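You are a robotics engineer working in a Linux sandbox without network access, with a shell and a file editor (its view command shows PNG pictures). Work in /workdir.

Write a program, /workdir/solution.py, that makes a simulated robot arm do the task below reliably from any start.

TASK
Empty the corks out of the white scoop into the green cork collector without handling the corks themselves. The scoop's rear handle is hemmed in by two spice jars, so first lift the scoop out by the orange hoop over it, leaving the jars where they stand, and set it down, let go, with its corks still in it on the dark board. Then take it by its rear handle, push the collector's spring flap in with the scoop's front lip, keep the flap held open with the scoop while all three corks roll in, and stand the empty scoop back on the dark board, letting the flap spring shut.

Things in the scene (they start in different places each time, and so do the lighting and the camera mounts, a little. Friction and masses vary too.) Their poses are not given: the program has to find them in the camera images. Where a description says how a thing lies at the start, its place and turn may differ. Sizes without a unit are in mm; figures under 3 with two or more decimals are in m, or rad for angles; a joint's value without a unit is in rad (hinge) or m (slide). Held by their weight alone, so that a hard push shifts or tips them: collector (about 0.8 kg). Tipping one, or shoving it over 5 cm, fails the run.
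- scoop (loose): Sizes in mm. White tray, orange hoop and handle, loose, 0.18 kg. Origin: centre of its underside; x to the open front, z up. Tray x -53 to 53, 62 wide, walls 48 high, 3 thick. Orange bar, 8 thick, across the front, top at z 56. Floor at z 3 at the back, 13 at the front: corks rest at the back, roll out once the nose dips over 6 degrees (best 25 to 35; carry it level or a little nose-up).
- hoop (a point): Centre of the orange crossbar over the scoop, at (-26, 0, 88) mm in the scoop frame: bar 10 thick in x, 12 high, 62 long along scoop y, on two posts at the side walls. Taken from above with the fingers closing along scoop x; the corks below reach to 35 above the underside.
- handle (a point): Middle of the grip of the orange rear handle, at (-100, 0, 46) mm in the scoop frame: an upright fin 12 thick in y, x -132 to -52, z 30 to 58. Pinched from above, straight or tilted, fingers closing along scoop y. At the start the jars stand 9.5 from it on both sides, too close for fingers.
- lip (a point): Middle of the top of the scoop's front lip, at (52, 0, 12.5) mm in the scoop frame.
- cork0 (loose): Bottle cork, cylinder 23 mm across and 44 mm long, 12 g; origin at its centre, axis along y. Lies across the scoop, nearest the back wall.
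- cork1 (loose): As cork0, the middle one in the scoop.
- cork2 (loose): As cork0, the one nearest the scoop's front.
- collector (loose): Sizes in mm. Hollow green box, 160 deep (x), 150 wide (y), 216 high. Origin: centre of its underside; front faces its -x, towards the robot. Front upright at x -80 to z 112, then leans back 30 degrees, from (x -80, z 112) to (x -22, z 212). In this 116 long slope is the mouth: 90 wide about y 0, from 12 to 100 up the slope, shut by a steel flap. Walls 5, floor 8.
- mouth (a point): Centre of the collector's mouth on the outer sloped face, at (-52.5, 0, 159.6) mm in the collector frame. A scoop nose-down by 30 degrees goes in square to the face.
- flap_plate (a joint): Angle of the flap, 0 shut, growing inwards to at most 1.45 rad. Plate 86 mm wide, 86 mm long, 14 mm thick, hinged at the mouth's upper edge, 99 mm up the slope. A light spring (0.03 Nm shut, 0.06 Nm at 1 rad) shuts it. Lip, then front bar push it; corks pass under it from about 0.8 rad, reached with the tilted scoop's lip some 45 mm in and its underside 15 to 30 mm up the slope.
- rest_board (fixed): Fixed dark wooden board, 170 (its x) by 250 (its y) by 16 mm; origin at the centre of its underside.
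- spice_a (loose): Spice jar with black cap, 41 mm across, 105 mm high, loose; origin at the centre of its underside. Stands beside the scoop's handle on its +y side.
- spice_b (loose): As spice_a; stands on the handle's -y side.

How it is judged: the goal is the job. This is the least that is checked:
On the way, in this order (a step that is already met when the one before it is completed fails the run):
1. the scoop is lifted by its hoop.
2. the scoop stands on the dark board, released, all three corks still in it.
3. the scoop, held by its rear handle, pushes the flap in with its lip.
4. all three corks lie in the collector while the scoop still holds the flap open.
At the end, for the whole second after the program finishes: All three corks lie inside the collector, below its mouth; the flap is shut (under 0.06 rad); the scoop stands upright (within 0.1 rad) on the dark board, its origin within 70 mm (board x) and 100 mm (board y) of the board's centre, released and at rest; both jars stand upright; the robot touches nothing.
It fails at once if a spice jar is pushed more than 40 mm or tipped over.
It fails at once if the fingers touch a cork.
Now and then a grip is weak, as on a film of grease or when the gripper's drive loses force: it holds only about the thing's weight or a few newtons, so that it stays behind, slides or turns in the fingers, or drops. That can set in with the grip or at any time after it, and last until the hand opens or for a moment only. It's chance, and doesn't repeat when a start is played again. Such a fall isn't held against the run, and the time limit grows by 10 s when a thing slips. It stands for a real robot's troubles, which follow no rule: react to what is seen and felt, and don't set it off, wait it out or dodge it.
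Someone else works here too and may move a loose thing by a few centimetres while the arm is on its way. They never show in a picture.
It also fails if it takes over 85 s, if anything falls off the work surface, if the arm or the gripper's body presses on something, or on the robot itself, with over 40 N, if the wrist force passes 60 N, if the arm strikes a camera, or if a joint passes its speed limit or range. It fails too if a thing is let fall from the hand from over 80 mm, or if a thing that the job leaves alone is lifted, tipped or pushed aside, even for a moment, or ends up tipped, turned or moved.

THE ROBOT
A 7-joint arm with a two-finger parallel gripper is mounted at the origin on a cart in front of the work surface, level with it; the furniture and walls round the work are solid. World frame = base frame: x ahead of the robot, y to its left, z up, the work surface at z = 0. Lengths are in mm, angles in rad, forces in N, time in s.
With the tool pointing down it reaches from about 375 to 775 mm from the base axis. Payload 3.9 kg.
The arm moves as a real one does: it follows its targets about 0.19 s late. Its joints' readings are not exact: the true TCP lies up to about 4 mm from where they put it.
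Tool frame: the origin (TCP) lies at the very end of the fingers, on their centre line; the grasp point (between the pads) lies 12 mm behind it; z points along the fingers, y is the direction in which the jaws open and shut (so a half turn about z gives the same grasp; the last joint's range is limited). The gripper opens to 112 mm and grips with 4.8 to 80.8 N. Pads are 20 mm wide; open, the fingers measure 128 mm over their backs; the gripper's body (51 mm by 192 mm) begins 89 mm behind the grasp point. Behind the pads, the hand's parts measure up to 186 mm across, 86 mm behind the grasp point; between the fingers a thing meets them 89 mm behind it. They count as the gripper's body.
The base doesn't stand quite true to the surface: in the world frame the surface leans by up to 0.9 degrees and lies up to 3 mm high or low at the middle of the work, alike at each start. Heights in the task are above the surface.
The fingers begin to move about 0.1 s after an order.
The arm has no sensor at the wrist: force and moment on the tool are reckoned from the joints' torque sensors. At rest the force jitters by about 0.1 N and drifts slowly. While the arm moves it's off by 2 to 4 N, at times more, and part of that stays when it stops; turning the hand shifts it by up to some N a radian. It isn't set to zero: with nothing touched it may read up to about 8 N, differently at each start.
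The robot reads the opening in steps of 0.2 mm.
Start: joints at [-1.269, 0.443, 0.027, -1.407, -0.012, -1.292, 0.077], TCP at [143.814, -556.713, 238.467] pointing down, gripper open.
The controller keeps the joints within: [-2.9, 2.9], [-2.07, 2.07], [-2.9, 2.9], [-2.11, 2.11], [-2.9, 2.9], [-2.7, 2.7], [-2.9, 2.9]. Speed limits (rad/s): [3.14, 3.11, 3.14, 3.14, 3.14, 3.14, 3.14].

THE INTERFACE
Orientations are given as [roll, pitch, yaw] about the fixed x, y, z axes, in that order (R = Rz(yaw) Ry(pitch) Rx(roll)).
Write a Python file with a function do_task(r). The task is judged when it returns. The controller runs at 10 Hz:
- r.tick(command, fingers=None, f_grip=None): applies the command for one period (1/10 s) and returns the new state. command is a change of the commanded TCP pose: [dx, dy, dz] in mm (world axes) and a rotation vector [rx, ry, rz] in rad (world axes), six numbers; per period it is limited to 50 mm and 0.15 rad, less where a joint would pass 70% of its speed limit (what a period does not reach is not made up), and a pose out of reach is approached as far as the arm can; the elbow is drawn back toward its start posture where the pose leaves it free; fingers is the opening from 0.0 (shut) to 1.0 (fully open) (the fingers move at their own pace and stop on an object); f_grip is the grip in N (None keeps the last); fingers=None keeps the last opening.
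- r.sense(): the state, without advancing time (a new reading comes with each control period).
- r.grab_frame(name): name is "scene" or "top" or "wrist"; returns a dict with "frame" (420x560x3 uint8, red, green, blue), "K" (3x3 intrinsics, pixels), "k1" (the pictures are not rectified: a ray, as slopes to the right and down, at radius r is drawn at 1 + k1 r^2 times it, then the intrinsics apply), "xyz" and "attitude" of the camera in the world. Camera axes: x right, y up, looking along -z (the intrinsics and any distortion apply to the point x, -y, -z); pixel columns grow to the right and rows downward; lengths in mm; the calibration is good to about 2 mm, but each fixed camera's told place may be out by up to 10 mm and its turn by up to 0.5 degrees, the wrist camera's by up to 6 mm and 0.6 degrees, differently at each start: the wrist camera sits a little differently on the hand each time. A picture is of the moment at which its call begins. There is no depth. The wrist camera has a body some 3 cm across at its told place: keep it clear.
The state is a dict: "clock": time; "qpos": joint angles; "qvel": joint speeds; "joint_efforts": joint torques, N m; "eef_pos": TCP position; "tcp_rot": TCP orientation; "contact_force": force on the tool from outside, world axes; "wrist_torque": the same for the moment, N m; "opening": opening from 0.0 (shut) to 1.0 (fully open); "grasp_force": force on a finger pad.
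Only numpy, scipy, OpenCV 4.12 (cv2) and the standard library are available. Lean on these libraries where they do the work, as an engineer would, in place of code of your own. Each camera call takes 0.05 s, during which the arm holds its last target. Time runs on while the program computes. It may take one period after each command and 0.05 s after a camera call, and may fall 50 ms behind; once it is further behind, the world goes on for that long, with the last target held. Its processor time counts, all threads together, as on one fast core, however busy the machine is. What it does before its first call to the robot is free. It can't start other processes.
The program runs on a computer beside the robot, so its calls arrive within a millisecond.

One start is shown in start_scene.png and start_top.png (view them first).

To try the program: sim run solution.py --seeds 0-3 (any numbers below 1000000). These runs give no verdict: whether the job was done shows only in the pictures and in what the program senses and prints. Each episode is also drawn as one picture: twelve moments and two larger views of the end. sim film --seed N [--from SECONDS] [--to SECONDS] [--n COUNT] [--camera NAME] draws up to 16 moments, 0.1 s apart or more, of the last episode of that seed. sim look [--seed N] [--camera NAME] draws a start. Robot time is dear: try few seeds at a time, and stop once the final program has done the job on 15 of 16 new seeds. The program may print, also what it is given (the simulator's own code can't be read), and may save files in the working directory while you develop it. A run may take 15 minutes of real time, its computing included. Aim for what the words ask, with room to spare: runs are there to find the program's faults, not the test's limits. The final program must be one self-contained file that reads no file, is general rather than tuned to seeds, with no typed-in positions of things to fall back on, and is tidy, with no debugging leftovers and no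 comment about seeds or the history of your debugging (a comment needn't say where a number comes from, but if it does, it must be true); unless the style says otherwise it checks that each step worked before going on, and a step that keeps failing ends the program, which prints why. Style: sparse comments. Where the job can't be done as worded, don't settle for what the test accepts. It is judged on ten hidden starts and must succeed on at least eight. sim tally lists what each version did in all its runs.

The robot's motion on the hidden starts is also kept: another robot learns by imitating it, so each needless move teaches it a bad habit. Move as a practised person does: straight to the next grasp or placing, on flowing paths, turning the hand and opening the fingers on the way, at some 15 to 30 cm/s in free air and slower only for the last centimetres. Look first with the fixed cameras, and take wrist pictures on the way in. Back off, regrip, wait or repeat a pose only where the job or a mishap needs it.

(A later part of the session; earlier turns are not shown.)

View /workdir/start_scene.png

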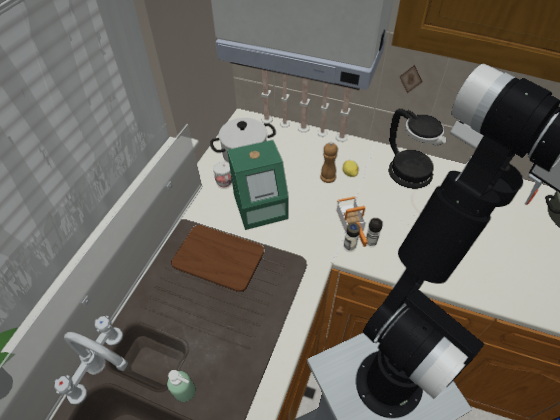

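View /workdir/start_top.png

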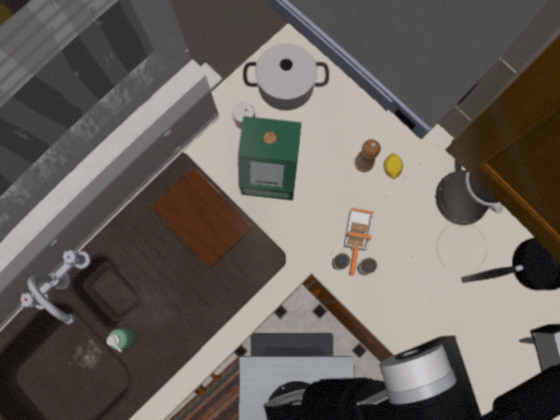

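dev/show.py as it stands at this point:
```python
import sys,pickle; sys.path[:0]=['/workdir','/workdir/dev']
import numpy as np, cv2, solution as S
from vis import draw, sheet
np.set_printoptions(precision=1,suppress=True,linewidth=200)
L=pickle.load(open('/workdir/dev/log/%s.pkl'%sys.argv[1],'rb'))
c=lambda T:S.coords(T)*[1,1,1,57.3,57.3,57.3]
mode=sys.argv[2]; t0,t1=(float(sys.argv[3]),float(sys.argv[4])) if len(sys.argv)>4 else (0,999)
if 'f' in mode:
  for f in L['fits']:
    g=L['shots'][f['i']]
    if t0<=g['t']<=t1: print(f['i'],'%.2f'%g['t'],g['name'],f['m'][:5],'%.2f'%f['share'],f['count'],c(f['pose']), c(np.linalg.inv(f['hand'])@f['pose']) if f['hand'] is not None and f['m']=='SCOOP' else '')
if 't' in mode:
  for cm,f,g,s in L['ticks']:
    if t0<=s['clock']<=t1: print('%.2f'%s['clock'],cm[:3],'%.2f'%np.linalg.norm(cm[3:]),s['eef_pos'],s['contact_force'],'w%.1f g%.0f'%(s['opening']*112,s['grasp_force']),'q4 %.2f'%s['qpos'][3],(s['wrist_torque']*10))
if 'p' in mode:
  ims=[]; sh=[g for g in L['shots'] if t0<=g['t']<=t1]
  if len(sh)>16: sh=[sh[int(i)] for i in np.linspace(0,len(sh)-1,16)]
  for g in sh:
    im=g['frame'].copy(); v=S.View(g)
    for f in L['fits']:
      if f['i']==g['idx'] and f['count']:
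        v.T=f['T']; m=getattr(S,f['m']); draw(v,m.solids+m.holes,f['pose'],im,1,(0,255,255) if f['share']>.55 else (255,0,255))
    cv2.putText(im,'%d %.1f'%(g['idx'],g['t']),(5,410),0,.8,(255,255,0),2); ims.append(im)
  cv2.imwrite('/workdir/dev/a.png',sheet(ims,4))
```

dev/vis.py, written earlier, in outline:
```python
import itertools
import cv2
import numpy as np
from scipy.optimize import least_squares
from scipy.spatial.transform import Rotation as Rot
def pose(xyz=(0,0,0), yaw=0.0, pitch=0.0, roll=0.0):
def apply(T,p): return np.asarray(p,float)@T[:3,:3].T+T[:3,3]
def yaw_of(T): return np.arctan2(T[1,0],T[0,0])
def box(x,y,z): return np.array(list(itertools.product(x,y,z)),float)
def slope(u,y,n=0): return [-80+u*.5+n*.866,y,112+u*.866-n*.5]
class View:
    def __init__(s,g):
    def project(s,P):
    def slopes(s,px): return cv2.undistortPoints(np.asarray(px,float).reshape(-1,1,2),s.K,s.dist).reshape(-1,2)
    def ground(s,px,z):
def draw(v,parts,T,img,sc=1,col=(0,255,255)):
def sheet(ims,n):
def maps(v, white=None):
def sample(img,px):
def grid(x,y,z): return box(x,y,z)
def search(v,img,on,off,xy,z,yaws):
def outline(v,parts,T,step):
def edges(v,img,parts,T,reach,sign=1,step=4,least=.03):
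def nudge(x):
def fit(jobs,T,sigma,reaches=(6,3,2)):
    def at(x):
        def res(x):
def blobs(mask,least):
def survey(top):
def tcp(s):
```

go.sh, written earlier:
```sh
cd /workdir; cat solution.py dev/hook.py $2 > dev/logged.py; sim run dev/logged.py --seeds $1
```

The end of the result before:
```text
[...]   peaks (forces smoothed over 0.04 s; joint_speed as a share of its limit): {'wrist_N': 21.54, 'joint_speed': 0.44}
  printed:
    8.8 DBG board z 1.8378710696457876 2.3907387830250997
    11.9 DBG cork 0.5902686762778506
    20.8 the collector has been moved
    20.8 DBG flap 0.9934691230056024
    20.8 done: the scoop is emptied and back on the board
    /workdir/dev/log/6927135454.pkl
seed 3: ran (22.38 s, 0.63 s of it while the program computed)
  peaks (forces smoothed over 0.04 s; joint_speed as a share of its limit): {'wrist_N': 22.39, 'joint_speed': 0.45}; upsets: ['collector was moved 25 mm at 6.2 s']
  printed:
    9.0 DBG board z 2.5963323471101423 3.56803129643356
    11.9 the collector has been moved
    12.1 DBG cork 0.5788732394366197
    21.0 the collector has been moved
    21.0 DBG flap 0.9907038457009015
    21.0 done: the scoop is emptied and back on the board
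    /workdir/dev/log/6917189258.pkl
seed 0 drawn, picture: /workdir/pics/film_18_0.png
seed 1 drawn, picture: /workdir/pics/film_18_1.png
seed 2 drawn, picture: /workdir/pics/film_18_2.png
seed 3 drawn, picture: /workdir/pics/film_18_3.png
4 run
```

```bash
cd /workdir; cat > dev/pour.py <<'E'
import sys,pickle,time; sys.path[:0]=['/workdir','/workdir/dev']
import numpy as np, cv2, solution as S
from numpy.linalg import inv
np.set_printoptions(precision=1,suppress=True,linewidth=200)
c=lambda T:S.coords(T)*[1,1,1,57.3,57.3,57.3]
for n in sys.argv[1:]:
  L=pickle.load(open('/workdir/dev/log/%s.pkl'%n,'rb')); print(n)
  F=S.pose((-80,0,112),pitch=np.radians(30)); C=None
  for f in L['fits']:
    g=L['shots'][f['i']]
    if f['m']=='COLLECTOR' and f['share']>.55:
        if g['name']=='wrist' and f['share']>.7 and f['count']>20: C=f['pose']
        if g['name']=='top' or g['t']>12: print('   ',round(g['t'],1),g['name'],c(f['pose']),round(f['share'],2),f['count'])
    if f['m']=='SCOOP' and g['t']>13.5 and f['hand'] is not None:
        N=c(inv(C@F)@f['pose']@S.NOSE)
        if N[0]>-40: print(round(g['t'],2),'inhand',c(inv(f['hand'])@f['pose'])[4].round(2),round(f['share'],2),'nose n,y,u',N,g['state']['contact_force'])
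E
python3 dev/pour.py 6908139478 6927135454; python3 dev/show.py 6927135454 p 13.5 18
```

View /workdir/dev/a.png

```text
6908139478
    0.1 top [707.5  12.6   0.    0.    0.  -17.6] 0.98 90
    11.9 top [707.4  11.9   0.    0.    0.  -16.3] 0.97 89
    13.0 top [707.4  11.8   0.    0.    0.  -16.3] 0.97 89
    13.2 wrist [708.5  14.2  -2.1   0.    0.  -15.7] 1.0 18
    13.5 top [707.4  11.9   0.    0.    0.  -16.3] 0.99 91
    13.7 wrist [706.4  17.2  -2.1   0.    0.  -15.6] 0.95 38
    14.0 top [707.5  11.9   0.    0.    0.  -16.3] 0.99 91
    14.2 wrist [705.5  18.   -2.1   0.    0.  -16.6] 1.0 14
14.47 inhand 5.66 0.82 nose n,y,u [-34.   -0.1  14.   -0.1 -31.6   0.4] [-5.1 -0.3 -5. ]
    14.5 wrist [704.6  19.4  -2.1   0.    0.  -15.4] 1.0 26
14.72 inhand 5.65 0.84 nose n,y,u [-13.3  -6.4  21.6   0.1 -30.7  -0.4] [-4.3  0.7 -6.2]
    14.7 wrist [704.   19.4  -2.1   0.    0.  -15.5] 1.0 30
16.18 inhand 7.84 0.86 nose n,y,u [44.4  0.5 15.5  0.2  2.9  0.1] [-5.6  0.7 -2.1]
16.82 inhand 7.91 0.83 nose n,y,u [44.3  0.  16.4  0.   3.1  0. ] [-6.2  1.3 -2.6]
17.07 inhand 7.15 0.88 nose n,y,u [44.3 -0.8 15.9 -0.1  2.4 -0. ] [-1.4 -0.   0.7]
17.32 inhand 7.91 0.83 nose n,y,u [28.1 -3.5 18.4 -0.1  0.5 -0.2] [-5.  -1.5 -3. ]
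17.57 inhand 7.75 0.83 nose n,y,u [ 0.5 -3.6 23.5 -0.3 -5.1 -0.2] [-6.  -0.2 -5.1]
17.82 inhand 7.7 0.81 nose n,y,u [-27.5   0.1  16.9  -0.  -10.4  -0.2] [-5.   0.  -5.5]
    21.3 top [720.2   8.8   0.    0.    0.  -17. ] 0.96 87
6927135454
    0.1 top [694.   30.2   0.    0.    0.  -13.5] 0.92 82
    11.7 top [694.   30.3   0.    0.    0.  -13.5] 0.93 83
    12.8 top [694.1  30.3   0.    0.    0.  -13.3] 0.91 81
    13.2 top [694.   30.3   0.    0.    0.  -13.6] 0.93 83
    13.5 wrist [691.6  28.6  -7.    0.    0.  -13.2] 1.0 26
    13.8 top [693.8  30.7   0.    0.    0.  -13.4] 0.91 81
    14.0 wrist [688.8  33.   -7.    0.    0.  -14.1] 1.0 23
14.25 inhand 5.86 0.87 nose n,y,u [-21.6  -7.3  18.3  -0.3 -31.1   0.7] [-0.5  2.5 -4.2]
    14.2 wrist [688.   33.3  -7.    0.    0.  -14.1] 0.86 25
14.5 inhand 5.85 0.87 nose n,y,u [ -4.8  -4.7  25.   -0.1 -30.1   0.1] [-0.9  1.6 -4.6]
    14.5 wrist [688.   34.   -7.    0.    0.  -12.3] 0.85 28
15.75 inhand 8.08 0.73 nose n,y,u [45.1 -0.  15.2  0.1  2.6  0. ] [-1.   0.9 -4.9]
16.4 inhand 8.85 0.72 nose n,y,u [43.3  0.2 14.4  0.   3.8  0. ] [-1.2  2.6 -4.8]
16.65 inhand 8.03 0.76 nose n,y,u [43.8 -0.5 14.7 -0.   3.1 -0. ] [ 4.7  0.9 -2.5]
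16.9 inhand 8.95 0.71 nose n,y,u [28.  -3.1 16.6 -0.1  1.1 -0.2] [-0.5 -0.4 -5.6]
17.15 inhand 8.77 0.72 nose n,y,u [ 0.8 -2.6 22.6 -0.2 -4.8 -0.2] [-0.3  1.1 -6.1]
17.4 inhand 8.77 0.72 nose n,y,u [-26.8   0.3  16.7  -0.  -10.2  -0.3] [ 0.7  1.6 -6.8]
    20.7 top [700.4  28.4   0.    0.    0.  -12.4] 0.97 87
```

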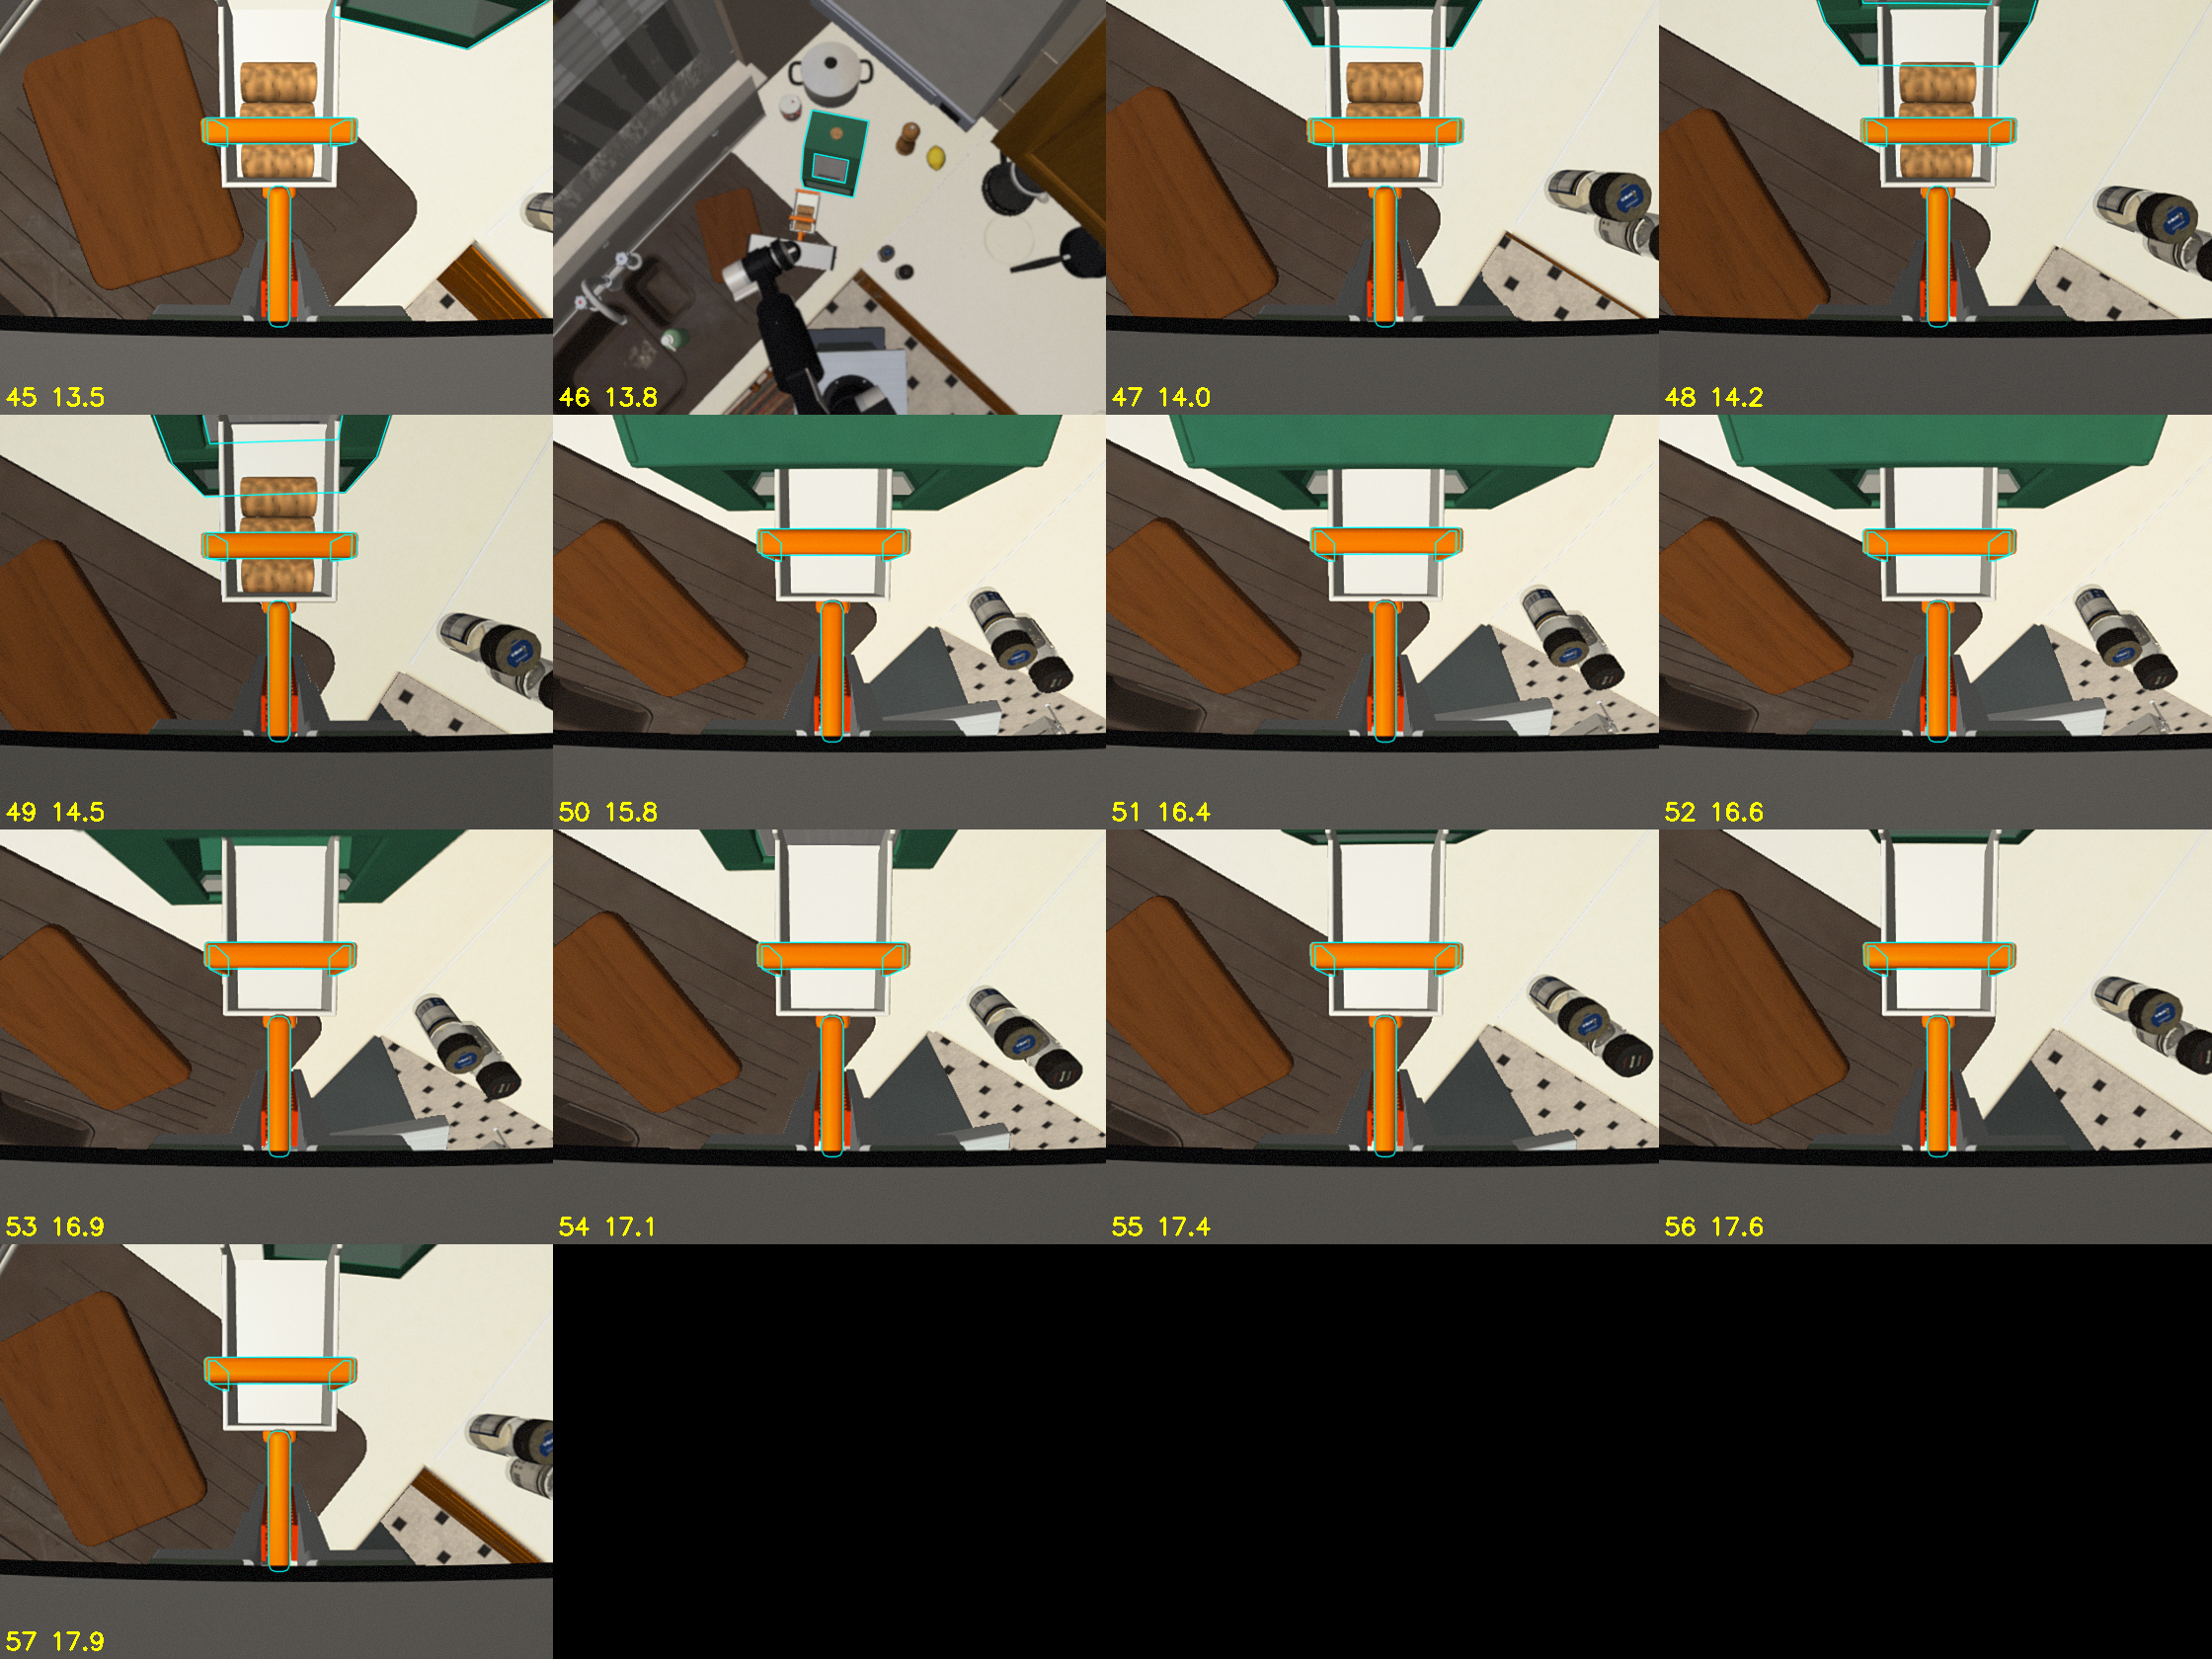

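```bash
cd /workdir; cat > dev/dense.py <<'E'
_t=_Rec.tick
def _tick(s,c,f=None,g=None):
    st=_t(s,c,f,g)
    if st['eef_pos'][0]>470 and abs(st['eef_pos'][1])<130 and st['clock']>13: s.grab_frame('wrist')
    return st
_Rec.tick=_tick
E
cat > dev/pour2.py <<'E'
import sys,pickle,time; sys.path[:0]=['/workdir','/workdir/dev']
import numpy as np, cv2, solution as S
from vis import draw, sheet
from numpy.linalg import inv
np.set_printoptions(precision=1,suppress=True,linewidth=200)
c=lambda T:S.coords(T)*[1,1,1,57.3,57.3,57.3]
L=pickle.load(open('/workdir/dev/log/%s.pkl'%sys.argv[1],'rb'))
w=S.View(L['shots'][0]).white; w=w*230/w.max()
f0=[f for f in L['fits'] if f['m']=='SCOOP' and f['free'][4]>0][0]; g0=L['shots'][f0['i']]
M=inv(S.View(g0).T)@f0['T']; Hh=inv(S.View(g0).T)@f0['hand']; held=inv(f0['hand'])@f0['pose']
C=[f['pose'] for f in L['fits'] if f['m']=='COLLECTOR' and f['hand'] is not None and f['share']>.8 and f['count']>20][-1]
F=S.pose((-80,0,112),pitch=np.radians(30)); print(c(C)); ims=[]; C0=C
for g in L['shots']:
    if g['name']!='wrist' or g['t']<13: continue
    v=S.View(g,w); H=v.T@Hh; v.T=v.T@M; v.clear=np.unpackbits(f0['clear']).reshape(420,560)
    k=S.fit(v,S.SCOOP,H@held,(0,0,0,0,.1,0),(12,5,2),pivot=(-96,0,44))
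    N=c(inv(C0@F)@k.pose@S.NOSE)
    if N[0]<-15: continue
    for p in ([S.grid((-53,54),(-31,31),(0,56))]+S.SCOOP.solids[:2]): v.hide(S.apply(k.pose,p))
    cc=S.fit(v,S.COLLECTOR._replace(holes=[]),C,(10,10,10,0,0,.05),(16,6,2))
    bar=S.apply(inv(C0@F)@k.pose,(50,0,52))
    print(round(g['t'],2),c(inv(H)@k.pose)[4].round(2),'nose',N[:3],N[4].round(1),'bar',bar[[0,2]],'coll',c(inv(C0)@cc.pose)[[0,1,2,5]],round(cc.share,2),g['state']['contact_force'])
    im=g['frame'].copy(); draw(v,S.COLLECTOR.solids+S.COLLECTOR.holes,C0,im); cv2.putText(im,'%.2f'%g['t'],(5,200),0,.8,(255,0,0),2); ims.append(im[:210])
cv2.imwrite('dev/a.png',sheet(ims[:32],4))
E
sh dev/go.sh 0 dev/dense.py | tee dev/out; python3 dev/pour2.py $(grep -o '[0-9]*\.pkl' dev/out | cut -d. -f1)
```

View /workdir/dev/a.png

```text
seed 0: ran (23.02 s, 0.17 s of it while the program computed)
  peaks (forces smoothed over 0.04 s; joint_speed as a share of its limit): {'wrist_N': 17.89, 'joint_speed': 0.47}
  printed:
    8.8 DBG board z 3.1059646691248974 3.735573334900238
    11.9 DBG cork 0.5774375503626108
    21.7 the collector has been moved
    21.7 DBG flap 0.9994055565141744
    21.7 done: the scoop is emptied and back on the board
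    /workdir/dev/log/7045147565.pkl
seed 0 drawn, picture: /workdir/pics/film_19_0.png
1 run
[703.9  19.4  -2.    0.    0.  -15.5]
14.53 5.67 nose [-9.9 -5.4 23. ] -30.5 bar [-38.9  66.3] coll [ 0.1 -0.2  1.3 -0.5] 0.97 [-5.9 -0.7 -5.9]
14.57 5.69 nose [-6.9 -4.4 24.1] -30.3 bar [-35.7  67.5] coll [ 0.  -0.   1.1 -0.2] 1.0 [-4.8 -1.1 -6.4]
14.72 5.66 nose [ 1.6 -2.5 27.4] -29.7 bar [-26.7  71.1] coll [-0.2 -0.2  1.2 -0.3] 1.0 [-5.7  0.8 -6.5]
14.88 5.67 nose [ 9.3 -1.1 30.4] -28.8 bar [-18.3  74.5] coll [-0.3 -0.3  1.4 -0.3] 1.0 [-6.  -0.3 -6.4]
15.03 5.67 nose [18.4 -0.4 32.7] -26.2 bar [-7.3 78. ] coll [-0.5 -0.2  1.4 -0.1] 1.0 [-7.1 -1.  -4.2]
15.18 5.69 nose [25.7 -0.3 32.8] -21.7 bar [ 3.6 80. ] coll [-0.9 -0.3  1.2 -0.1] 1.0 [-8.7  0.3 -3.4]
15.32 5.65 nose [30.7 -0.2 30.7] -16.4 bar [13.1 79.8] coll [ 2.7 -0.3 -0.4  0. ] 1.0 [-8.5 -0.8 -4.6]
15.47 5.77 nose [36.2  0.1 28.4] -10.9 bar [23.4 78.9] coll [ 9.2 -0.3 -0.4  0.1] 1.0 [-7.7 -0.8 -4.4]
15.62 5.91 nose [41.5  0.4 25.3] -5.4 bar [33.6 76.8] coll [11.3 -0.5 -0.   0.2] 1.0 [-5.3  1.2 -3.6]
15.78 6.78 nose [44.9  0.4 19.8] -0.4 bar [41.5 71.8] coll [10.9 -0.6 -0.6  0.2] 0.97 [-6.9  0.5 -2.3]
15.93 7.55 nose [45.4  0.  16.3] 2.2 bar [44.4 68.4] coll [10.4 -0.7 -1.3  0.2] 0.94 [-5.5  1.8 -1.9]
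16.07 7.92 nose [43.7  0.7 15.9] 3.0 bar [43.5 67.9] coll [10.3 -0.7 -1.3  0.3] 0.94 [-6.5  1.3 -2.8]
16.12 7.93 nose [43.3  1.  15.9] 3.1 bar [43.1 68. ] coll [10.5 -0.7 -1.1  0.3] 0.91 [-6.4  1.3 -3.1]
16.27 7.95 nose [43.1  1.  16. ] 3.1 bar [42.9 68.1] coll [10.5 -0.7 -1.2  0.3] 0.94 [-7.1  1.7 -2.4]
16.43 7.95 nose [43.4  0.7 16.2] 3.1 bar [43.3 68.2] coll [10.5 -0.6 -1.1  0.2] 0.94 [-6.3  1.9 -2.7]
16.57 7.95 nose [43.8  0.2 16.3] 3.1 bar [43.6 68.4] coll [10.4 -0.8 -1.4  0.3] 0.91 [-6.5  1.9 -2.9]
16.73 7.94 nose [44.1  0.  16.4] 3.1 bar [43.9 68.5] coll [ 9.9 -0.7 -2.2  0.2] 0.94 [-6.5  2.  -3.1]
16.88 7.93 nose [44.4 -0.1 16.5] 3.1 bar [44.2 68.6] coll [11.  -0.6 -0.1  0.2] 0.89 [-6.2  1.5 -3. ]
17.02 7.93 nose [44.7 -0.1 16.6] 3.1 bar [44.4 68.6] coll [12.6 -0.9  3.   0.5] 0.83 [-6.2  1.7 -2.3]
17.07 7.93 nose [44.7 -0.2 16.4] 3.1 bar [44.5 68.5] coll [12.7 -0.9  3.   0.5] 0.83 [-6.3  1.2 -2.3]
17.23 7.69 nose [44.5 -0.5 15.7] 3.0 bar [44.2 67.8] coll [10.4 -0.7 -1.4  0.2] 0.94 [-3.   0.4  1.5]
17.27 7.21 nose [44.6 -0.8 16. ] 2.5 bar [43.9 68. ] coll [10.1 -0.6 -1.8  0.2] 0.94 [-2.   0.3  0.5]
17.43 7.32 nose [43.1 -1.3 16.2] 2.3 bar [42.1 68.3] coll [10.3 -0.7 -1.   0.3] 1.0 [-2.8 -3.2 -2.7]
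17.57 7.95 nose [32.8 -2.9 17.3] 1.5 bar [31.1 69.3] coll [11.  -0.6  0.1  0.3] 1.0 [-5.8 -0.4 -5.5]
17.62 7.93 nose [28.5 -3.5 18.6] 0.6 bar [26.  70.6] coll [11.1 -0.5  0.1  0.4] 1.0 [-6.7  0.  -4.1]
17.77 7.88 nose [13.4 -4.2 24.2] -2.1 bar [ 8.5 76.1] coll [11.2 -0.2  0.2  0.4] 1.0 [-4.1  0.9 -2.1]
17.93 7.87 nose [-0.1 -3.6 22.6] -4.8 bar [-7.5 74.1] coll [0. 0. 0. 0.] 0.0 [-3.8 -1.6 -1.9]
17.98 7.86 nose [-5.  -3.2 21.7] -5.9 bar [-13.3  73.1] coll [0. 0. 0. 0.] 0.0 [-3.2 -0.3 -3. ]
```

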